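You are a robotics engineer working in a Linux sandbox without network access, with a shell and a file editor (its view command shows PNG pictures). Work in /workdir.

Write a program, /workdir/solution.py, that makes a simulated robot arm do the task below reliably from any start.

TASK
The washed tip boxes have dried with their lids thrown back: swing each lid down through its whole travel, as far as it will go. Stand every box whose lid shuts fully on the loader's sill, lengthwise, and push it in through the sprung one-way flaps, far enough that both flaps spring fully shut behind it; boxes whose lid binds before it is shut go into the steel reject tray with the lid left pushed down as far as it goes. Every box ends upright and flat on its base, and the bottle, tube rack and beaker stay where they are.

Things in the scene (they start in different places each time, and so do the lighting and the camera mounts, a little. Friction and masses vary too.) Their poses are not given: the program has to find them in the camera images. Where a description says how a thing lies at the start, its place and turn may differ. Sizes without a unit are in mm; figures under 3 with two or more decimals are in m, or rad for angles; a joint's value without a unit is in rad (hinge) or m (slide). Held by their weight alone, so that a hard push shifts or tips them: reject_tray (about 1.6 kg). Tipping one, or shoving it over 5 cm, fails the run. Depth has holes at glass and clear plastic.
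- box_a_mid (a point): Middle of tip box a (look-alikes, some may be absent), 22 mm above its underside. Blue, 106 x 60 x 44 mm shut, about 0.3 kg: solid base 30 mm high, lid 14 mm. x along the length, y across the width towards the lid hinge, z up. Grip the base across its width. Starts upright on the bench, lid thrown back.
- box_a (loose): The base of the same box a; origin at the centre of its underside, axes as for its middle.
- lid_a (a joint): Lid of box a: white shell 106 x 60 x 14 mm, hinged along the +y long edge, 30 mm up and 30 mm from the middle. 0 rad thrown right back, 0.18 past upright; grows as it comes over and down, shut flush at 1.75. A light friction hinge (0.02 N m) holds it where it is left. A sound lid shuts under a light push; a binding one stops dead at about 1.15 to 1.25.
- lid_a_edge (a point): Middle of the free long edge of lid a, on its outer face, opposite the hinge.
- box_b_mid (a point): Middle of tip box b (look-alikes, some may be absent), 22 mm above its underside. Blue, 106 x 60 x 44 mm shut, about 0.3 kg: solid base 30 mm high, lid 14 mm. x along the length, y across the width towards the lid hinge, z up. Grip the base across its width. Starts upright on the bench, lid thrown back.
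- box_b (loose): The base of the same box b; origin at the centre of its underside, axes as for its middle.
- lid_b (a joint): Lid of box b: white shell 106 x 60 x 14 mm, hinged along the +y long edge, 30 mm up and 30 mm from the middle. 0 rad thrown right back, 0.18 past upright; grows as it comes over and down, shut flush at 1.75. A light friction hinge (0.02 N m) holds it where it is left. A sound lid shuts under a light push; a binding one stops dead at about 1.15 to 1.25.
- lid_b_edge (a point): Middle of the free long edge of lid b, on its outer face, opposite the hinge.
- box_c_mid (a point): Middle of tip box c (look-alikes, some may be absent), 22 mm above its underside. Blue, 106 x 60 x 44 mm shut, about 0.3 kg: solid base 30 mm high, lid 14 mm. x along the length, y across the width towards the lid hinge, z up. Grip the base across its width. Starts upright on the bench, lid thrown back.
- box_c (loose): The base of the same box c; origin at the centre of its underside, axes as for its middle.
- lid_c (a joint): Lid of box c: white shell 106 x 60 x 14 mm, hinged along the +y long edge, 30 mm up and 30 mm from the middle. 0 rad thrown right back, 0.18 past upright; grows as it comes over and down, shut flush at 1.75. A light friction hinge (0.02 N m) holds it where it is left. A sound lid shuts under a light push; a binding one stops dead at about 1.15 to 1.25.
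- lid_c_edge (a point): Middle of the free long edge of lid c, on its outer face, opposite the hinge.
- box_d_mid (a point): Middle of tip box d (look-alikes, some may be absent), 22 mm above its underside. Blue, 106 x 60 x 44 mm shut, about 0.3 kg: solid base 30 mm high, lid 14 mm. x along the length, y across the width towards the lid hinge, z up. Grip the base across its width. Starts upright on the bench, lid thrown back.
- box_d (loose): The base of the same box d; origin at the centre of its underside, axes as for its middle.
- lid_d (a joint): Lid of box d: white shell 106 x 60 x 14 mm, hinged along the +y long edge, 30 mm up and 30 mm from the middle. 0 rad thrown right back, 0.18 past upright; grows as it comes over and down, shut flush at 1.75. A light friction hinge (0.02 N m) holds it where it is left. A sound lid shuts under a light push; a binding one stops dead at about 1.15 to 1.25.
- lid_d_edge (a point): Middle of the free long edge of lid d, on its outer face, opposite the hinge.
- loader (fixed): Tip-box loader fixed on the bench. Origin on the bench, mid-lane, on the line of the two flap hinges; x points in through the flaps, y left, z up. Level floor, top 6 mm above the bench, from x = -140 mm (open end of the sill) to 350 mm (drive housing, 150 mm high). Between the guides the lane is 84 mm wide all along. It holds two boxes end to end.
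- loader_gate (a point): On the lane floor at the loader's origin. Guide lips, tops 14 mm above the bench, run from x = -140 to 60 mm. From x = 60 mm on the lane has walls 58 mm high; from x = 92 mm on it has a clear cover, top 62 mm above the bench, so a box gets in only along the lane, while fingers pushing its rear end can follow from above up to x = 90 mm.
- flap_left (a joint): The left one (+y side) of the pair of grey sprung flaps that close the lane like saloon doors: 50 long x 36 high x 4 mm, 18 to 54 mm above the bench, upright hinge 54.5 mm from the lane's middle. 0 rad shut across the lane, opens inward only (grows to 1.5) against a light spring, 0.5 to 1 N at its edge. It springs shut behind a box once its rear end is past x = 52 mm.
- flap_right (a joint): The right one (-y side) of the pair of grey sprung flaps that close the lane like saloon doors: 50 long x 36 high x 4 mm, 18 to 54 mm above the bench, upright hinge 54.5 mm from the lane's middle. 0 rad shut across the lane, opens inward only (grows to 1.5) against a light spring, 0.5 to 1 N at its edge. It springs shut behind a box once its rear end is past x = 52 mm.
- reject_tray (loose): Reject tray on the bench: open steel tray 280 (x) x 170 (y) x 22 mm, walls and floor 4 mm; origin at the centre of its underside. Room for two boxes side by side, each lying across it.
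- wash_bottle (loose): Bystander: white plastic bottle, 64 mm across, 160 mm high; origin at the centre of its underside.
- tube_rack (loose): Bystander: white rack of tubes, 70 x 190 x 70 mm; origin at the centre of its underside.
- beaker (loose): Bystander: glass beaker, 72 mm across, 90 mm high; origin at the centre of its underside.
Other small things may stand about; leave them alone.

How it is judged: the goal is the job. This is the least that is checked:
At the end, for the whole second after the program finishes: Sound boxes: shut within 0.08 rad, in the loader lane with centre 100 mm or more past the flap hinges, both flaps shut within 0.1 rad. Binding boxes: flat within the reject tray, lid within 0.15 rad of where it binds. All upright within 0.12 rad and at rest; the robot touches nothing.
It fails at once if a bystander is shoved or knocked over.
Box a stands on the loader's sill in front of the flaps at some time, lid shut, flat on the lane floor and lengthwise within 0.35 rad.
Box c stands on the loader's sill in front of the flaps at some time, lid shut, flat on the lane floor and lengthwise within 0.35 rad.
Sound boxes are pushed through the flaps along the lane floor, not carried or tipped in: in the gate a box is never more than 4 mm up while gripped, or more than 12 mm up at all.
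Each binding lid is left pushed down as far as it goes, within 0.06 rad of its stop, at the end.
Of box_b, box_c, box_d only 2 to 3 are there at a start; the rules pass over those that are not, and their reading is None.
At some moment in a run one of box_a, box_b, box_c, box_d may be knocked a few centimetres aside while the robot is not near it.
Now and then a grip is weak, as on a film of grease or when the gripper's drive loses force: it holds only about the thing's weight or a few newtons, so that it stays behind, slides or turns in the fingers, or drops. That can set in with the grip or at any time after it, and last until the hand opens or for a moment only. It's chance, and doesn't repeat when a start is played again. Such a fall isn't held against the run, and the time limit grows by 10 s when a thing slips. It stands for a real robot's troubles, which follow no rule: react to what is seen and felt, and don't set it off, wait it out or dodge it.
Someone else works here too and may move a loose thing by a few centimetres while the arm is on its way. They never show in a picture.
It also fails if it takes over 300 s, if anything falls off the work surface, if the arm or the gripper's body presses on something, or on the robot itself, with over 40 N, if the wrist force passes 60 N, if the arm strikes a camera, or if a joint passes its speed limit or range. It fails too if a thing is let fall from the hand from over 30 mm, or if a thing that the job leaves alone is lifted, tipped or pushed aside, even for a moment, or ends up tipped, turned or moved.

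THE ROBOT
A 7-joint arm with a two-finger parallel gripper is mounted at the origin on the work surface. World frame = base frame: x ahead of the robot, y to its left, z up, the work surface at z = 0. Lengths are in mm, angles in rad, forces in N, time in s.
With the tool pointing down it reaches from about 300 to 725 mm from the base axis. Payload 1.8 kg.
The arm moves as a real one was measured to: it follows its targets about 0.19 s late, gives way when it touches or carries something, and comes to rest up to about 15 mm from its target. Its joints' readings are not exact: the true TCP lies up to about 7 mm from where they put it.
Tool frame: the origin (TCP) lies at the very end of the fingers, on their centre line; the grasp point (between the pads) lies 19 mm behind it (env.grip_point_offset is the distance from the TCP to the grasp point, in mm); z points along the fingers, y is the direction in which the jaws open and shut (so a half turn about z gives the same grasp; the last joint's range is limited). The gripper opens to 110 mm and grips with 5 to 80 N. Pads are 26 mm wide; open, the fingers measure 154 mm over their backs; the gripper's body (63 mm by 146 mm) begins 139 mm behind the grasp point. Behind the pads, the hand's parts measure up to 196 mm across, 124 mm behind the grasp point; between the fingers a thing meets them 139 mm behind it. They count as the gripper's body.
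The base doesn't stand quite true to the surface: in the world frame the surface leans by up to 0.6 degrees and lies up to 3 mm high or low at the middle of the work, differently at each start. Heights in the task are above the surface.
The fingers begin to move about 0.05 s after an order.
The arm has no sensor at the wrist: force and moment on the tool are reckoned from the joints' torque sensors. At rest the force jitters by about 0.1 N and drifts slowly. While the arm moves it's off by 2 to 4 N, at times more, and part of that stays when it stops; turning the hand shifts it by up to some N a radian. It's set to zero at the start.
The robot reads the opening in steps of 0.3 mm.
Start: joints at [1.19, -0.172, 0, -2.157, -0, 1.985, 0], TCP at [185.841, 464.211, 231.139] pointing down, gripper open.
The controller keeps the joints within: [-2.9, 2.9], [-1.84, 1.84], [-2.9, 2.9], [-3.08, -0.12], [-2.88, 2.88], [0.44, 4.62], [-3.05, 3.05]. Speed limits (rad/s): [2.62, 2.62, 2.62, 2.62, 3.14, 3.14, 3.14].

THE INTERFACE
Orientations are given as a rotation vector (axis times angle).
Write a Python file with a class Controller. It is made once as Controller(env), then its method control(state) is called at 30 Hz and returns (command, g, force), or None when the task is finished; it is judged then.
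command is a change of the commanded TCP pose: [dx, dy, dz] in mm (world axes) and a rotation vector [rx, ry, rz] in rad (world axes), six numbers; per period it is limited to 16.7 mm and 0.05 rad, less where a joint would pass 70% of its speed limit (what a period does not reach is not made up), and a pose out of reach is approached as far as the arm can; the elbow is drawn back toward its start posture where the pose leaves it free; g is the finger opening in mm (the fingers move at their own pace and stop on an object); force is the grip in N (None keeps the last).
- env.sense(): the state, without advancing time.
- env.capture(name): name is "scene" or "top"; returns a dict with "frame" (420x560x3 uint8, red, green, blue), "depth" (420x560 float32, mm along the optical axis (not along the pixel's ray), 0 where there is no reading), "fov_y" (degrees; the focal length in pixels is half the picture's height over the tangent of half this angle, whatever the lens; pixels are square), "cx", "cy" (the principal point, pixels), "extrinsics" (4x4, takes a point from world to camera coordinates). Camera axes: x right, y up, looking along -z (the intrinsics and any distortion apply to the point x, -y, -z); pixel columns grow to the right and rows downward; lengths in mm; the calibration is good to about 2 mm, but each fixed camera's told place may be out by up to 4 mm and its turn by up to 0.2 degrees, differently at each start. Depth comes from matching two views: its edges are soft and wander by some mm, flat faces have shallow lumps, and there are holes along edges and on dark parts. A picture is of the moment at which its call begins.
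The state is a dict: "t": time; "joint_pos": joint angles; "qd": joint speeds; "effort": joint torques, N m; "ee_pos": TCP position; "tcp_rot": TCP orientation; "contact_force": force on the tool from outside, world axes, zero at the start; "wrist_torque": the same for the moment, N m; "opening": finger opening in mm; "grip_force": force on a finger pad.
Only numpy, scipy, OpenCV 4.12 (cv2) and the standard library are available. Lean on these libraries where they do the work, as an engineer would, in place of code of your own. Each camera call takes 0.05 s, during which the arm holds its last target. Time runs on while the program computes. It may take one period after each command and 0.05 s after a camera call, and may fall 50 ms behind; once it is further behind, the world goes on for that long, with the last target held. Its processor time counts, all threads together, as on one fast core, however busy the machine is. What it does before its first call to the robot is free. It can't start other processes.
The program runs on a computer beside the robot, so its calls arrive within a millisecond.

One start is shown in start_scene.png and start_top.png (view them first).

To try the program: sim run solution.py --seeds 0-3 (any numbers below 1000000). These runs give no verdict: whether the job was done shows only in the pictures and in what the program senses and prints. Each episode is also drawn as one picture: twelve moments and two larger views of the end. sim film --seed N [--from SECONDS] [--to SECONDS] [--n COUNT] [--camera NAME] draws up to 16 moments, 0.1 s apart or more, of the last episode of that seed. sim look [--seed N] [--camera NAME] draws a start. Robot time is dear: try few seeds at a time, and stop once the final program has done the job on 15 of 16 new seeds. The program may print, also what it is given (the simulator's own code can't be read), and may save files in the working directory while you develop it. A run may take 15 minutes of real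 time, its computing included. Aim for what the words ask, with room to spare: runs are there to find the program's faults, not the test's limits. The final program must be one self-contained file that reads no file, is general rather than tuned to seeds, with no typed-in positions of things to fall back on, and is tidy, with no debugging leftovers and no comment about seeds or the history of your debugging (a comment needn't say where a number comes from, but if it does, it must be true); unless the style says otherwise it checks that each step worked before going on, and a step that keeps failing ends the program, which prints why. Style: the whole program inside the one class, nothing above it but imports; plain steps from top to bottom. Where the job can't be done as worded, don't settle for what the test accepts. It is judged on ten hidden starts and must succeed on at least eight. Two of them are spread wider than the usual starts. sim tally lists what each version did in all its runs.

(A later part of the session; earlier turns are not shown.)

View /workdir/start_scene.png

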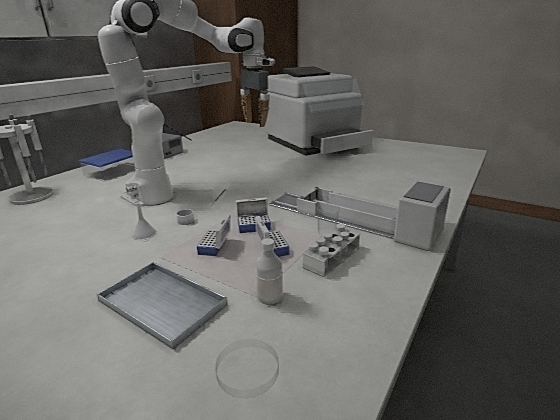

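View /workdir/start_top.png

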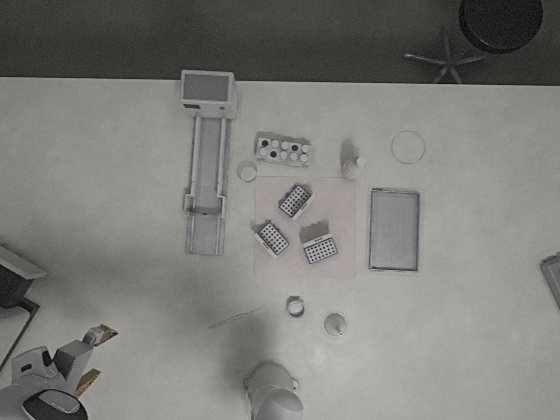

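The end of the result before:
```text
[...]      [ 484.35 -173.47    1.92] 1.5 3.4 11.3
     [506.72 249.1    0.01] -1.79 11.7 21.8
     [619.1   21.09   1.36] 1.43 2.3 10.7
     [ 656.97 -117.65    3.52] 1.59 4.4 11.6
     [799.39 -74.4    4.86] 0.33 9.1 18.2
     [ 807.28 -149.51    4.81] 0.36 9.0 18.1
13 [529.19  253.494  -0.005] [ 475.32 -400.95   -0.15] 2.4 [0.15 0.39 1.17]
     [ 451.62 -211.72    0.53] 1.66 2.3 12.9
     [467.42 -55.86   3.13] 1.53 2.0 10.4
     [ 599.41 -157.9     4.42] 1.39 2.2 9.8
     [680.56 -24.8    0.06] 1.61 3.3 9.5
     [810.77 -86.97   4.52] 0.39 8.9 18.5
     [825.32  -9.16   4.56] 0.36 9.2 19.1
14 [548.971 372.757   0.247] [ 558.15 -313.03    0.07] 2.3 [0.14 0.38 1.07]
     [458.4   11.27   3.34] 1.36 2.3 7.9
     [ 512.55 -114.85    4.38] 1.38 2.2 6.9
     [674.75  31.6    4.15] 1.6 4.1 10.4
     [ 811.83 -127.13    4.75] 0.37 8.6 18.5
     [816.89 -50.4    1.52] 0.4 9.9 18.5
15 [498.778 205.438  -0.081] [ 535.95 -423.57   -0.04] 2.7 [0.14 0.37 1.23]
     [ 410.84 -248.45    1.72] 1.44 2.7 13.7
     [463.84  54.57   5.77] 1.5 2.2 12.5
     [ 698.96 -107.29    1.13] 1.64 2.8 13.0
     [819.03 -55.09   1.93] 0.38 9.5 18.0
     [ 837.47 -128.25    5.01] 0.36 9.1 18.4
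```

```bash
cd /workdir; cat > mot.py <<'E'

    # ------------------------------------------------------------------ moving

    @staticmethod
    def attitude(yaw, pitch):
        """Tool orientation: fingers down, pads' width along yaw, leaning by pitch about the jaw axis."""
        return Rotation.from_euler("xyz", [np.pi, pitch, yaw])

    def to_robot(self, point):
        """A point above the bench, as the camera has it, in the arm's own readings."""
        lean = np.array([0, 0, self.bench @ [point[0], point[1], 1]])
        azimuth = np.arctan2(point[1], point[0])
        offset = [np.interp(azimuth, self.offsets[:, 0], column) for column in self.offsets.T[1:]]
        return point + lean - offset

    def tip(self):
        """Where the fingertips are, above the bench."""
        reading = self.state["ee_pos"]
        return 2 * reading - self.to_robot(reading)

    def control(self, state):
        """Run the job one period on, and make the arm follow self.goal with a slow PI loop."""
        self.state = state
        if next(self.steps, "finished") == "finished":
            return None
        due = self.recent_goals[0]
        self.recent_goals.append(self.goal)
        turn = self.attitude(*due[3:]) * Rotation.from_rotvec(state["tcp_rot"]).inv()
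        self.error = np.append(self.to_robot(due[:3]) - state["ee_pos"], turn.as_rotvec())
        self.trims.append(self.trims[-1] + 2.5 * self.error / self.RATE)
        trim = self.trims[-1] + 0.35 * self.error
        position = self.to_robot(self.goal[:3]) + trim[:3]
        rotation = Rotation.from_rotvec(trim[3:]) * self.attitude(*self.goal[3:])
        command = np.append(position - self.sent[0], (rotation * self.sent[1].inv()).as_rotvec())
        self.sent = position, rotation
        return command, self.opening, self.GRIP

    def wait(self, seconds):
        for _ in range(round(seconds * self.RATE)):
            yield

    def trajectory(self, poses, speed):
        """One pose per period through the waypoints, with the start, corners and end smoothed."""
        poses = np.vstack([self.goal, poses])
        legs = np.diff(poses, axis=0)
        times = np.maximum(np.linalg.norm(legs[:, :3], axis=1) / speed, np.abs(legs[:, 3:]).max(1) / 1.1)
        times = np.append(0, np.cumsum(times + 1e-6)) * self.RATE
        window = np.hanning(12 + int(speed / 18))
        ticks = np.arange(1 - len(window), times[-1] + len(window))
        return np.column_stack([np.convolve(np.interp(ticks, times, column), window / window.sum(), "valid")
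                                for column in poses.T])

    def move(self, poses, speed, touch=None):
        """Follow the waypoints. With touch (N), stop on that much force from below and return True."""
        forces = deque([self.state["contact_force"][2]] * 3, 3)
        unloaded = forces[0]
        path = self.trajectory(poses, speed)
        for self.goal in np.vstack([path, [path[-1]] * self.LAG]):
            yield
            forces.append(self.state["contact_force"][2])
            if touch and min(forces) - unloaded > touch:
                self.halt()
                return True
        return False

    def halt(self):
        """Stay where the hand is, and take back what the loop wound up against the obstacle."""
        self.goal = np.append(self.tip(), self.goal[3:])
        self.recent_goals.extend([self.goal] * self.LAG)
        self.trims.append(self.trims[0])

    def settle(self, within=2.0):
        for _ in range(self.RATE):
            if np.linalg.norm(self.error[:3]) < within:
                return
            yield
E
cat per.py mot.py > exp2.py; cat >> exp2.py <<'E'
    RATE,LAG,GRIP=30,6,30
    def __init__(s,env):
        s.env=env;s.bench=np.zeros(3);s.offsets=np.zeros((1,4));s.opening=0;s.steps=s.job()
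    def job(s):
        import pickle,os
        s.find_bench();top=s.view('top',4);L=s.find_loader(top);s.state=s.env.sense()
        r=Rotation.from_rotvec(s.state['tcp_rot'])
        s.goal=np.r_[s.tip(),r.as_euler('xyz')[2],0];s.recent_goals=deque([s.goal]*6,6);s.trims=deque([np.zeros(6)],12);s.sent=s.state['ee_pos'],r
        out=[]
        for az in(.6,0,-.6):
            yield from s.move([[560*np.cos(az),560*np.sin(az),195,az,-.75]],300)
            print('err',s.error.round(3),s.state['joint_pos'].round(2))
            yield from s.settle()
            v=s.view('top',3);st=s.env.sense();s.state=st
            out.append((v.points.astype('f4'),v.rays.astype('f4'),v.origin,s.env.capture('top')['frame'],s.tip(),st['tcp_rot']))
        for p,h in((s.placed([-70,0],L),6),(np.array([300,300]),0)):
            yield from s.move([[*p,195,0,0],[*p,35,0,0]],300)
            print('err',s.error.round(3))
            t=yield from s.move([[*p,-15,0,0]],35,5)
            print('touch',t,s.tip()[2]-h,s.state['t'],s.state['contact_force'])
            yield from s.wait(.5)
            print(s.tip()[2]-h,s.state['contact_force'])
            yield from s.move([[*p,70,0,0]],200)
        pickle.dump(out,open('/workdir/he_%d.pkl'%L[0],'wb'))
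E
sim run exp2.py --seeds 0-4 | grep -v drawn
cat > v5.py <<'E'
import pickle,glob,numpy as np,cv2
from scipy.spatial.transform import Rotation as R
rows=[]
for f in ['he_578.pkl','he_493.pkl','he_457.pkl','he_580.pkl','he_520.pkl']:
    r=[]
    for P,rays,o,fr,tip,rot in pickle.load(open(glob.glob(f[:5]+'*')[0] if not glob.glob(f) else f,'rb')):
        d=np.linalg.norm(P-tip,axis=-1);v,u=np.unravel_index(d.argmin(),d.shape);w=np.s_[v-10:v+40,u-28:u+28]
        T=(P-tip)@R.from_rotvec(rot).as_matrix()
        r+=[fr[w][...,::-1],cv2.applyColorMap(np.clip(128+(T[w][...,0]-13)*6,0,255).astype(np.uint8),cv2.COLORMAP_TURBO)]
    rows.append(np.hstack(r))
cv2.imwrite('m.png',cv2.resize(np.vstack(rows),None,fx=5.5,fy=5.5,interpolation=0))
E
ls he*; python3 v5.py
```

View /workdir/m.png

```text
seed 0: ran (23.95 s, 0.08 s of it while the program computed)
  peaks (forces smoothed over 0.04 s; joint_speed as a share of its limit): {'wrist_N': 12.41, 'joint_speed': 0.43}
  printed:
    err [ 1.464e+00  2.385e+00  5.358e+00 -3.000e-03  3.000e-03  5.000e-03] [ 0.56 -0.34 -0.01 -2.89 -0.17  3.3   0.14]
    err [-8.240e-01  1.302e+00  2.933e+00  5.000e-03 -8.000e-03 -2.000e-03] [-0.02 -0.34 -0.02 -2.87 -0.17  3.27  0.12]
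    err [-7.200e-02  1.204e+00  3.178e+00 -4.000e-03 -8.000e-03  1.000e-03] [-0.62 -0.33 -0.01 -2.87 -0.09  3.28  0.07]
    err [-5.188e+00 -3.031e+00  3.769e+00  5.000e-03 -1.000e-03 -3.000e-03]
    touch True 2.82460222445782 15.0833 [ 4.00333901 -6.84675787  5.1010441 ]
    2.9955199718597036 [ 5.2231408  -6.16530101  2.37230791]
    err [ 2.356e+00 -2.632e+00  6.005e+00 -6.000e-03 -6.000e-03  3.000e-03]
    touch True 2.091786045679422 20.8167 [ 3.37344316 -8.70316415  9.68264794]
    2.253001024337518 [ 3.87527325 -7.41301439  6.01406132]
seed 1: ran (23.55 s, 0.05 s of it while the program computed)
  peaks (forces smoothed over 0.04 s; joint_speed as a share of its limit): {'wrist_N': 12.67, 'joint_speed': 0.43}
  printed:
    err [ 1.335e+00  2.335e+00  5.344e+00 -3.000e-03  3.000e-03  5.000e-03] [ 0.56 -0.33 -0.   -2.89 -0.17  3.31  0.14]
    err [-0.766  1.11   2.957  0.003 -0.009  0.   ] [-0.03 -0.33 -0.02 -2.87 -0.16  3.28  0.12]
    err [-5.450e-01  1.583e+00  2.563e+00 -1.000e-03 -5.000e-03  0.000e+00] [-0.62 -0.33 -0.01 -2.87 -0.08  3.29  0.06]
    err [-2.155e+00 -4.796e+00  4.404e+00 -3.000e-03 -8.000e-03 -2.000e-03]
    touch True 1.39305587951878 14.85 [-7.48220899 -0.48541666  7.708363  ]
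    1.5291166686628532 [-6.99794677  0.95750453  4.64858874]
    err [ 1.466e+00 -2.486e+00  5.713e+00 -4.000e-03 -6.000e-03  2.000e-03]
    touch True 0.7999232429080188 20.4167 [-8.68572761 -2.91564606  9.61460278]
    0.9805908128452279 [-8.3041901  -2.41928086  6.56106341]
seed 2: ran (23.81 s, 0.14 s of it while the program computed)
  peaks (forces smoothed over 0.04 s; joint_speed as a share of its limit): {'wrist_N': 11.65, 'joint_speed': 0.43}
  printed:
    err [ 1.511e+00  2.417e+00  5.399e+00 -3.000e-03  3.000e-03  5.000e-03] [ 0.56 -0.35 -0.01 -2.88 -0.17  3.3   0.14]
    err [-0.77   1.331  2.965  0.006 -0.008 -0.003] [-0.02 -0.34 -0.02 -2.87 -0.17  3.27  0.12]
    err [-2.200e-01  1.188e+00  2.994e+00 -4.000e-03 -8.000e-03  1.000e-03] [-0.61 -0.33 -0.01 -2.87 -0.1   3.28  0.07]
    err [-1.102e+00 -5.044e+00  4.996e+00 -2.000e-03 -1.000e-02 -2.000e-03]
    touch True -1.3525826556932792 15.1417 [-6.1978876  -3.28377563 10.14854253]
    -1.1323302214469564 [-4.40555176 -0.83072566  5.77375521]
    err [ 1.683e+00 -3.303e+00  5.410e+00 -6.000e-03 -6.000e-03  3.000e-03]
    touch True -1.3496008147462817 20.675 [-4.80694758 -4.58512404  9.80420346]
    -1.1459594652187608 [-4.43905465 -3.76630097  6.59813243]
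seed 3: ran (24.77 s, 0.13 s of it while the program computed)
  peaks (forces smoothed over 0.04 s; joint_speed as a share of its limit): {'wrist_N': 13.33, 'joint_speed': 0.44}; upsets: ['box_a was moved 25 mm at 8.0 s']
  printed:
    err [ 1.253e+00  2.222e+00  5.610e+00 -3.000e-03  3.000e-03  4.000e-03] [ 0.54 -0.31  0.01 -2.89 -0.17  3.33  0.13]
    err [-2.210e-01  1.223e+00  3.446e+00  2.000e-03 -1.200e-02  2.000e-03] [-0.03 -0.32 -0.01 -2.87 -0.13  3.29  0.1 ]
    err [-0.341  1.182  2.965 -0.003 -0.007 -0.   ] [-0.61 -0.32 -0.   -2.87 -0.04  3.3   0.03]
    err [-5.685e+00 -2.807e+00  3.926e+00  6.000e-03  1.000e-03 -3.000e-03]
    touch True 4.095043037674667 16.0 [-1.77518406 -5.22442012  6.78860608]
    4.410137990906378 [ 0.41818482 -3.02491591  2.15249349]
    err [ 2.137e+00 -2.598e+00  6.223e+00 -5.000e-03 -6.000e-03  3.000e-03]
    touch True 3.37813941172071 21.6667 [-2.83964071 -5.78827198  9.01038779]
    3.5460818976847595 [-2.05831881 -4.61666996  6.11635519]
seed 4: ran (23.5 s, 0.07 s of it while the program computed)
  peaks (forces smoothed over 0.04 s; joint_speed as a share of its limit): {'wrist_N': 12.74, 'joint_speed': 0.43}
  printed:
    err [ 1.401e+00  2.367e+00  5.390e+00 -3.000e-03  3.000e-03  5.000e-03] [ 0.56 -0.34 -0.   -2.89 -0.17  3.31  0.14]
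    err [-5.290e-01  1.382e+00  3.039e+00  5.000e-03 -1.000e-02 -1.000e-03] [-0.02 -0.34 -0.02 -2.87 -0.16  3.27  0.12]
    err [-5.240e-01  1.644e+00  2.557e+00 -1.000e-03 -5.000e-03 -0.000e+00] [-0.61 -0.34 -0.01 -2.87 -0.1   3.27  0.07]
    err [-2.831e+00 -4.470e+00  4.091e+00 -2.000e-03 -7.000e-03 -2.000e-03]
    touch True 2.8673262332569855 14.8333 [-0.23926323  3.76820263  7.70325773]
    3.0284120169760573 [1.14567524 4.66150183 3.94634251]
    err [ 2.421e+00 -1.891e+00  6.457e+00 -3.000e-03 -7.000e-03  3.000e-03]
    touch True 2.1461914959596573 20.3667 [-2.77313134  1.30351932 12.43068444]
    2.4416574383830714 [-0.98011395  3.09534972  7.15962866]
5 run
he_457.pkl
he_493.pkl
he_520.pkl
he_578.pkl
he_580.pkl
```

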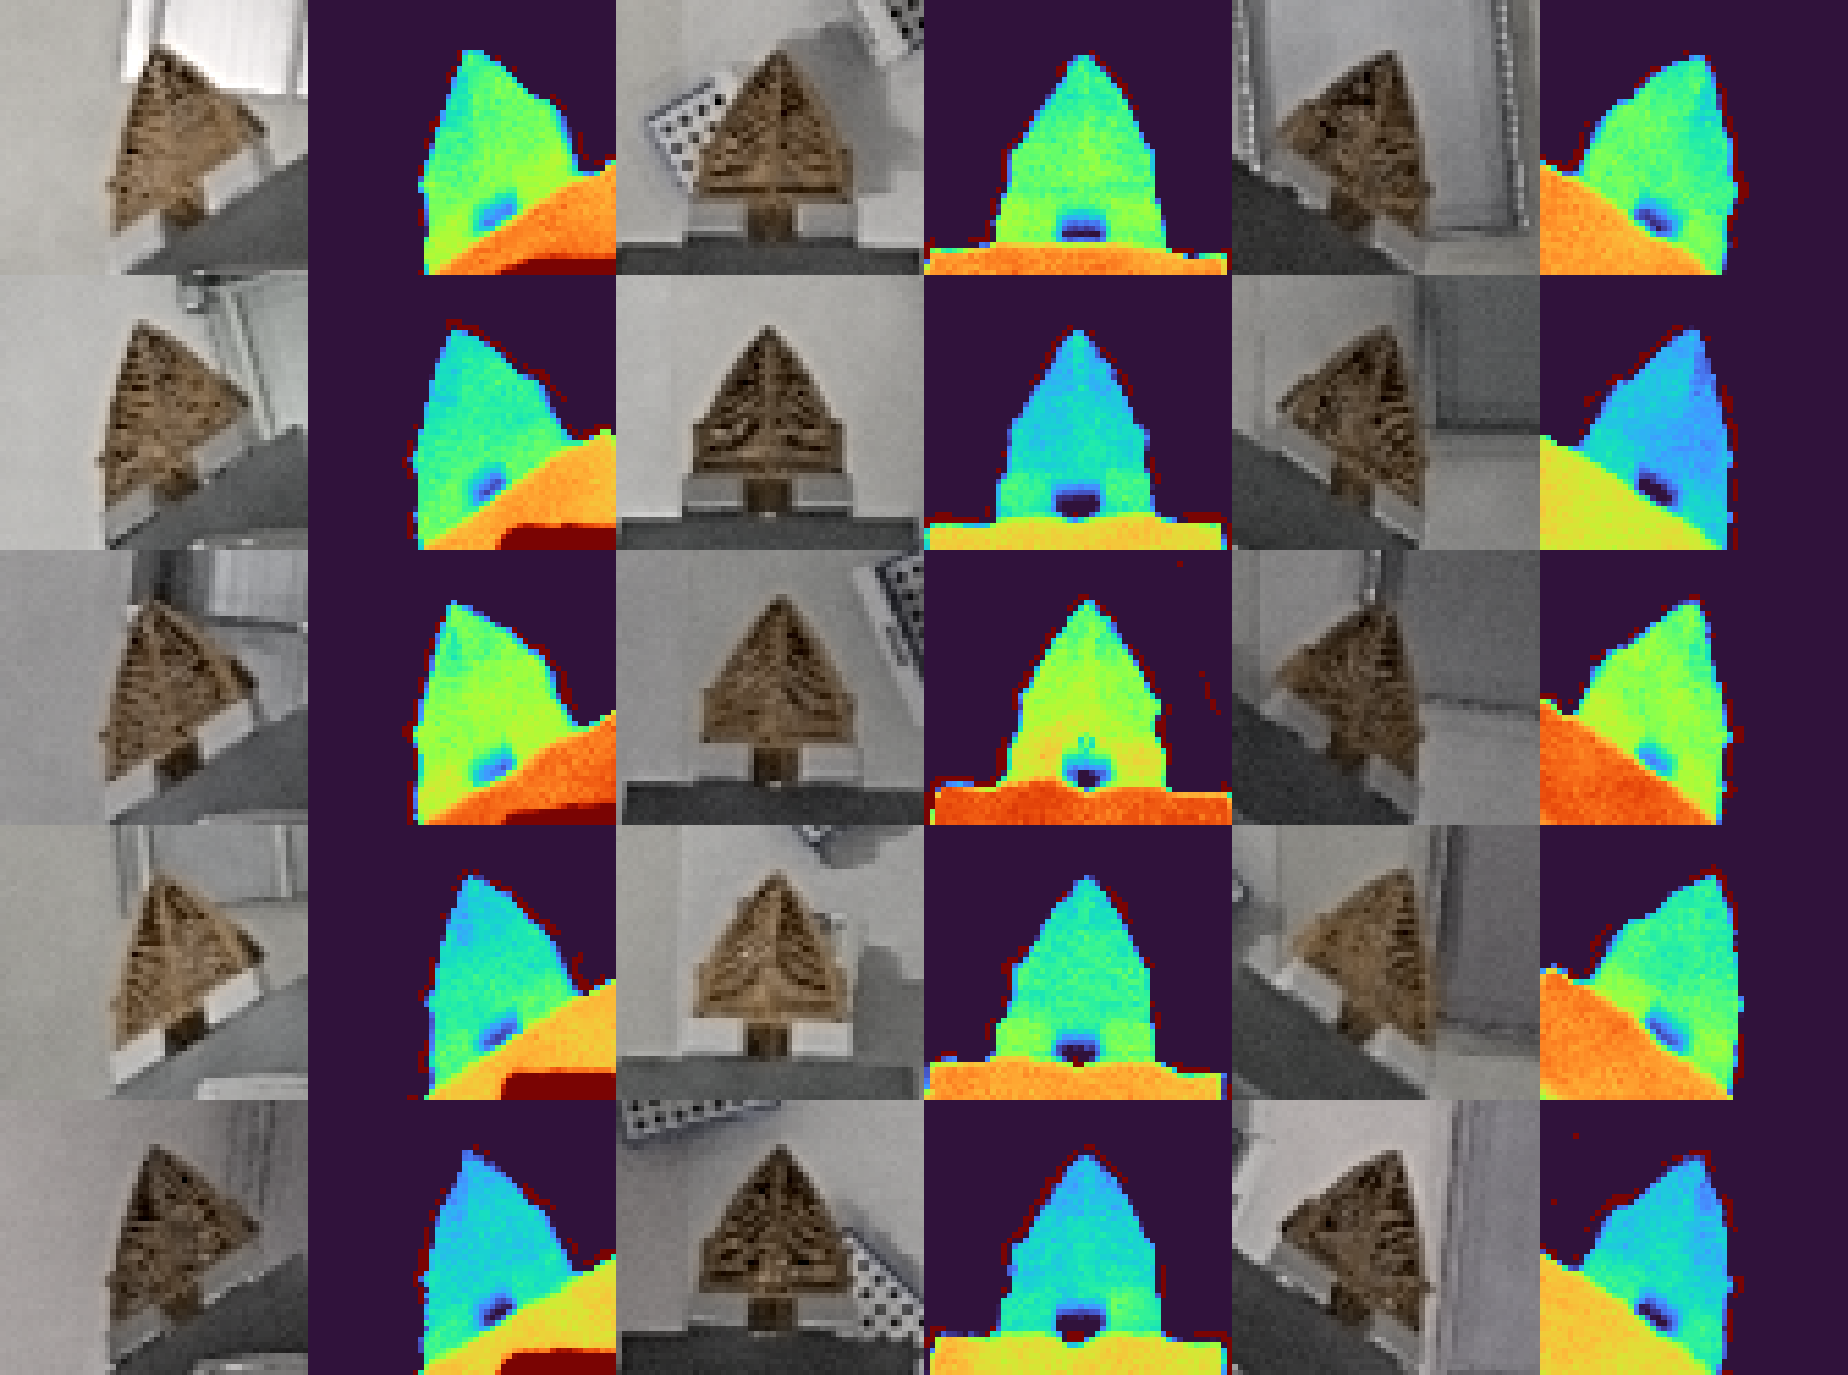

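```bash
cd /workdir; cat > v6.py <<'E'
import pickle,glob,numpy as np,cv2
from scipy.spatial.transform import Rotation as R
from scipy.optimize import least_squares
np.set_printoptions(suppress=True,precision=1)
for f,tz in zip(['he_578.pkl','he_493.pkl','he_457.pkl','he_580.pkl','he_520.pkl'],(2.9,1.4,-1.2,4.2,2.9)):
    print(f,'touch',-tz)
    for P,rays,o,fr,tip,rot in pickle.load(open(f,'rb')):
        M=R.from_rotvec(rot).as_matrix();T=(P-tip)@M
        core=(abs(T-[13,0,-60])<[20,12,25]).all(-1);face=np.median(T[core,0])
        O=(o-tip)@M;D=rays@M;Q=O+D*((face-O[0])/D[...,:1])
        near=(abs(Q[...,1:]-[0,-35])<[65,60]).all(-1)
        on=abs(T[near,0]-face)<8;q=Q[near]
        c=fr[near].astype(float);org=(c[:,0]-c[:,2])/c.sum(1);t=(np.median(org[on])+np.median(org[~on]))/2
        for m in(on,org>t):
            def res(p):
                h=p[1]-q[:,2]
                return np.clip((np.minimum(2+.5*h,41)-abs(q[:,1]-p[0]))/6+.5,0,1)-m
            r=least_squares(res,[0,0]);d=np.r_[face-13,r.x]
            print('   tool',d,'world',M@d,abs(r.fun).mean().round(3),end='')
        print()
E
python3 v6.py
```

```text
he_578.pkl touch -2.9
   tool [-3.7  4.4 -4. ] world [-2.  -6.7  0.3] 0.027   tool [-3.7  1.5 -1.2] world [-2.1 -3.2 -1.7] 0.027
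   tool [-3.5  0.9 -6.2] world [-6.8 -0.9  2.2] 0.035   tool [  -3.5    0.7 -102.9] world [-72.6  -0.4  73. ] 0.0
   tool [-4.7 -1.2 -4.8] world [-4.9  4.8  0.3] 0.029   tool [-4.7 -1.7 -6.1] world [-5.3  5.7  1.3] 0.025
he_493.pkl touch -1.4
   tool [-5.8 -2.9 -9. ] world [-10.2  -3.4   2.5] 0.027   tool [-5.8 -5.1 -4.5] world [-8.9  0.1 -0.8] 0.028
   tool [-9.  -3.7 -9.5] world [-13.    3.7   0.9] 0.037   tool [-9.  -5.  -7.6] world [-11.7   5.1  -0.5] 0.03
   tool [-10.9  -2.1 -12.1] world [-12.2  11.    1.4] 0.033   tool [-10.9  -3.1  -9.8] world [-10.3  10.9  -0.3] 0.025
he_457.pkl touch 1.2
   tool [-1.9  4.3 -6. ] world [-2.2 -6.7  3. ] 0.028   tool [-1.9  3.7 -3. ] world [-0.8 -5.   0.8] 0.033
   tool [-0.6  0.8 -9.3] world [-6.7 -0.8  6.4] 0.036   tool [-0.6  0.5 -5. ] world [-3.8 -0.5  3.2] 0.027
   tool [-1.9 -2.  -8.3] world [-4.6  5.7  4.8] 0.031   tool [-1.9 -2.6 -6.7] world [-3.4  5.5  3.6] 0.028
he_580.pkl touch -4.2
   tool [-7.9  4.1 -6. ] world [-5.8 -9.  -1. ] 0.031   tool [-7.9  2.5 -2.9] world [-5.  -6.4 -3.3] 0.023
   tool [-5.8  4.7 -7.6] world [-9.4 -4.7  1.6] 0.033   tool [-5.8  3.2 -4.2] world [-7.1 -3.2 -0.9] 0.028
   tool [-5.3  4.4 -6.8] world [-9.5  1.2  1.4] 0.033   tool [-5.3  3.5 -2.6] world [-6.6  0.3 -1.7] 0.024
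he_520.pkl touch -2.9
   tool [-9.5  2.9 -7.8] world [-8.5 -9.3 -0.9] 0.033   tool [ -9.5  -0.4 -99.2] world [-62.7 -42.1  64.9] 0.0
   tool [-8.9  2.4 -8.7] world [-12.4  -2.4   0.3] 0.029   tool [  -8.9   -0.7 -101.6] world [-75.7   0.9  68.3] 0.0
   tool [ -9.3   3.6 -11.6] world [-14.2   5.4   2.2] 0.032   tool [-9.3  2.6 -8.3] world [-11.7   4.9  -0.3] 0.026
/workdir/v6.py:13: RuntimeWarning: invalid value encountered in divide
  c=fr[near].astype(float);org=(c[:,0]-c[:,2])/c.sum(1);t=(np.median(org[on])+np.median(org[~on]))/2
```

```bash
cd /workdir; cat > v6.py <<'E'
import pickle,glob,numpy as np,cv2
from scipy.spatial.transform import Rotation as R
from scipy.optimize import least_squares
np.set_printoptions(suppress=True,precision=1)
A=[]
for f,tz in zip(['he_578.pkl','he_493.pkl','he_457.pkl','he_580.pkl','he_520.pkl'],(2.9,1.4,-1.2,4.2,2.9)):
    print(f,'touch',-tz)
    for P,rays,o,fr,tip,rot in pickle.load(open(f,'rb')):
        M=R.from_rotvec(rot).as_matrix();T=(P-tip)@M
        core=(abs(T-[13,0,-60])<[20,12,25]).all(-1);face=np.median(T[core,0])
        body=np.median(T[(abs(T-[28,0,-185])<[18,50,15]).all(-1),0])
        O=(o-tip)@M;D=rays@M;Q=[O+D*((x-O[0])/D[...,:1]) for x in(face,face-26)]
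        near=(abs(Q[0][...,1:]-[0,-30])<[65,55]).all(-1)
        org=fr[...,0].astype(float)-fr[...,2]
        hi,lo=np.median(org[core]),np.median(org[near&(T[...,0]<-40)])
        m=np.clip((org[near]-lo)/(hi-lo),0,1)
        def res(p):
            return np.max([np.clip((np.minimum(1+.5*(p[1]-q[near,2]),41)-abs(q[near,1]-p[0]))/8+.5,0,1) for q in Q],0)-m
        r=least_squares(res,[0,0]);d=np.r_[face-13,r.x];A.append(np.r_[d,M@d,(M@d)[2]+tz])
        print('   tool',d,'world',M@d,abs(r.fun).mean().round(3),round(body-face,1),hi,lo)
print(np.array(A).reshape(5,3,-1).mean(0),np.array(A).reshape(5,3,-1).std(0))
E
python3 v6.py
```

```text
he_578.pkl touch -2.9
   tool [-3.7  0.4  1.3] world [-1.2 -1.3 -3.5] 0.058 14.2 50.0 7.0
   tool [-3.5  0.3  1.3] world [-1.6 -0.3 -3.4] 0.063 13.9 45.0 3.0
   tool [-4.7 -0.5 -1.9] world [-3.6  3.1 -1.8] 0.06 13.3 35.0 -2.0
he_493.pkl touch -1.4
   tool [-5.8 -5.7  0.8] world [-6.2  2.6 -4.6] 0.052 14.1 44.0 3.0
   tool [-9.  -4.4 -2.3] world [-8.1  4.4 -4.4] 0.055 14.2 34.5 5.0
   tool [-10.9  -2.6  -3.7] world [-7.2  8.1 -4.8] 0.056 13.8 32.0 2.0
he_457.pkl touch 1.2
   tool [-1.9  2.9  3. ] world [ 2.2 -2.  -3.5] 0.05 13.9 39.0 1.0
   tool [-0.6  0.4  1.8] world [ 0.8 -0.4 -1.7] 0.055 13.7 39.0 2.0
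   tool [-1.9 -1.8  0.1] world [-0.1  2.2 -1.4] 0.049 14.2 29.0 0.0
he_580.pkl touch -4.2
   tool [-7.9  1.7  3. ] world [-2.1 -3.5 -7.6] 0.048 15.0 47.0 6.0
   tool [-5.8  3.3  2.5] world [-2.5 -3.3 -5.8] 0.048 14.4 47.0 3.0
   tool [-5.3  3.   1.9] world [-3.9 -1.  -5. ] 0.049 14.9 42.0 6.0
he_520.pkl touch -2.9
   tool [-9.5  0.4  2.1] world [-4.2 -3.3 -8.1] 0.057 15.1 29.0 6.0
   tool [-8.9  1.2 -2.6] world [-8.3 -1.1 -4.2] 0.051 13.5 34.0 3.0
   tool [-9.3  3.3 -3.1] world [-9.2  2.3 -4.1] 0.048 13.9 32.0 7.0
[[-5.8 -0.1  2.  -2.3 -1.5 -5.5 -3.4]
 [-5.5  0.1  0.2 -4.  -0.1 -3.9 -1.8]
 [-6.4  0.3 -1.3 -4.8  2.9 -3.4 -1.4]] [[2.7 2.9 0.9 2.8 2.2 2.  1.6]
 [3.2 2.5 2.1 3.6 2.5 1.3 1. ]
 [3.3 2.4 2.1 3.2 2.9 1.5 1.5]]
```

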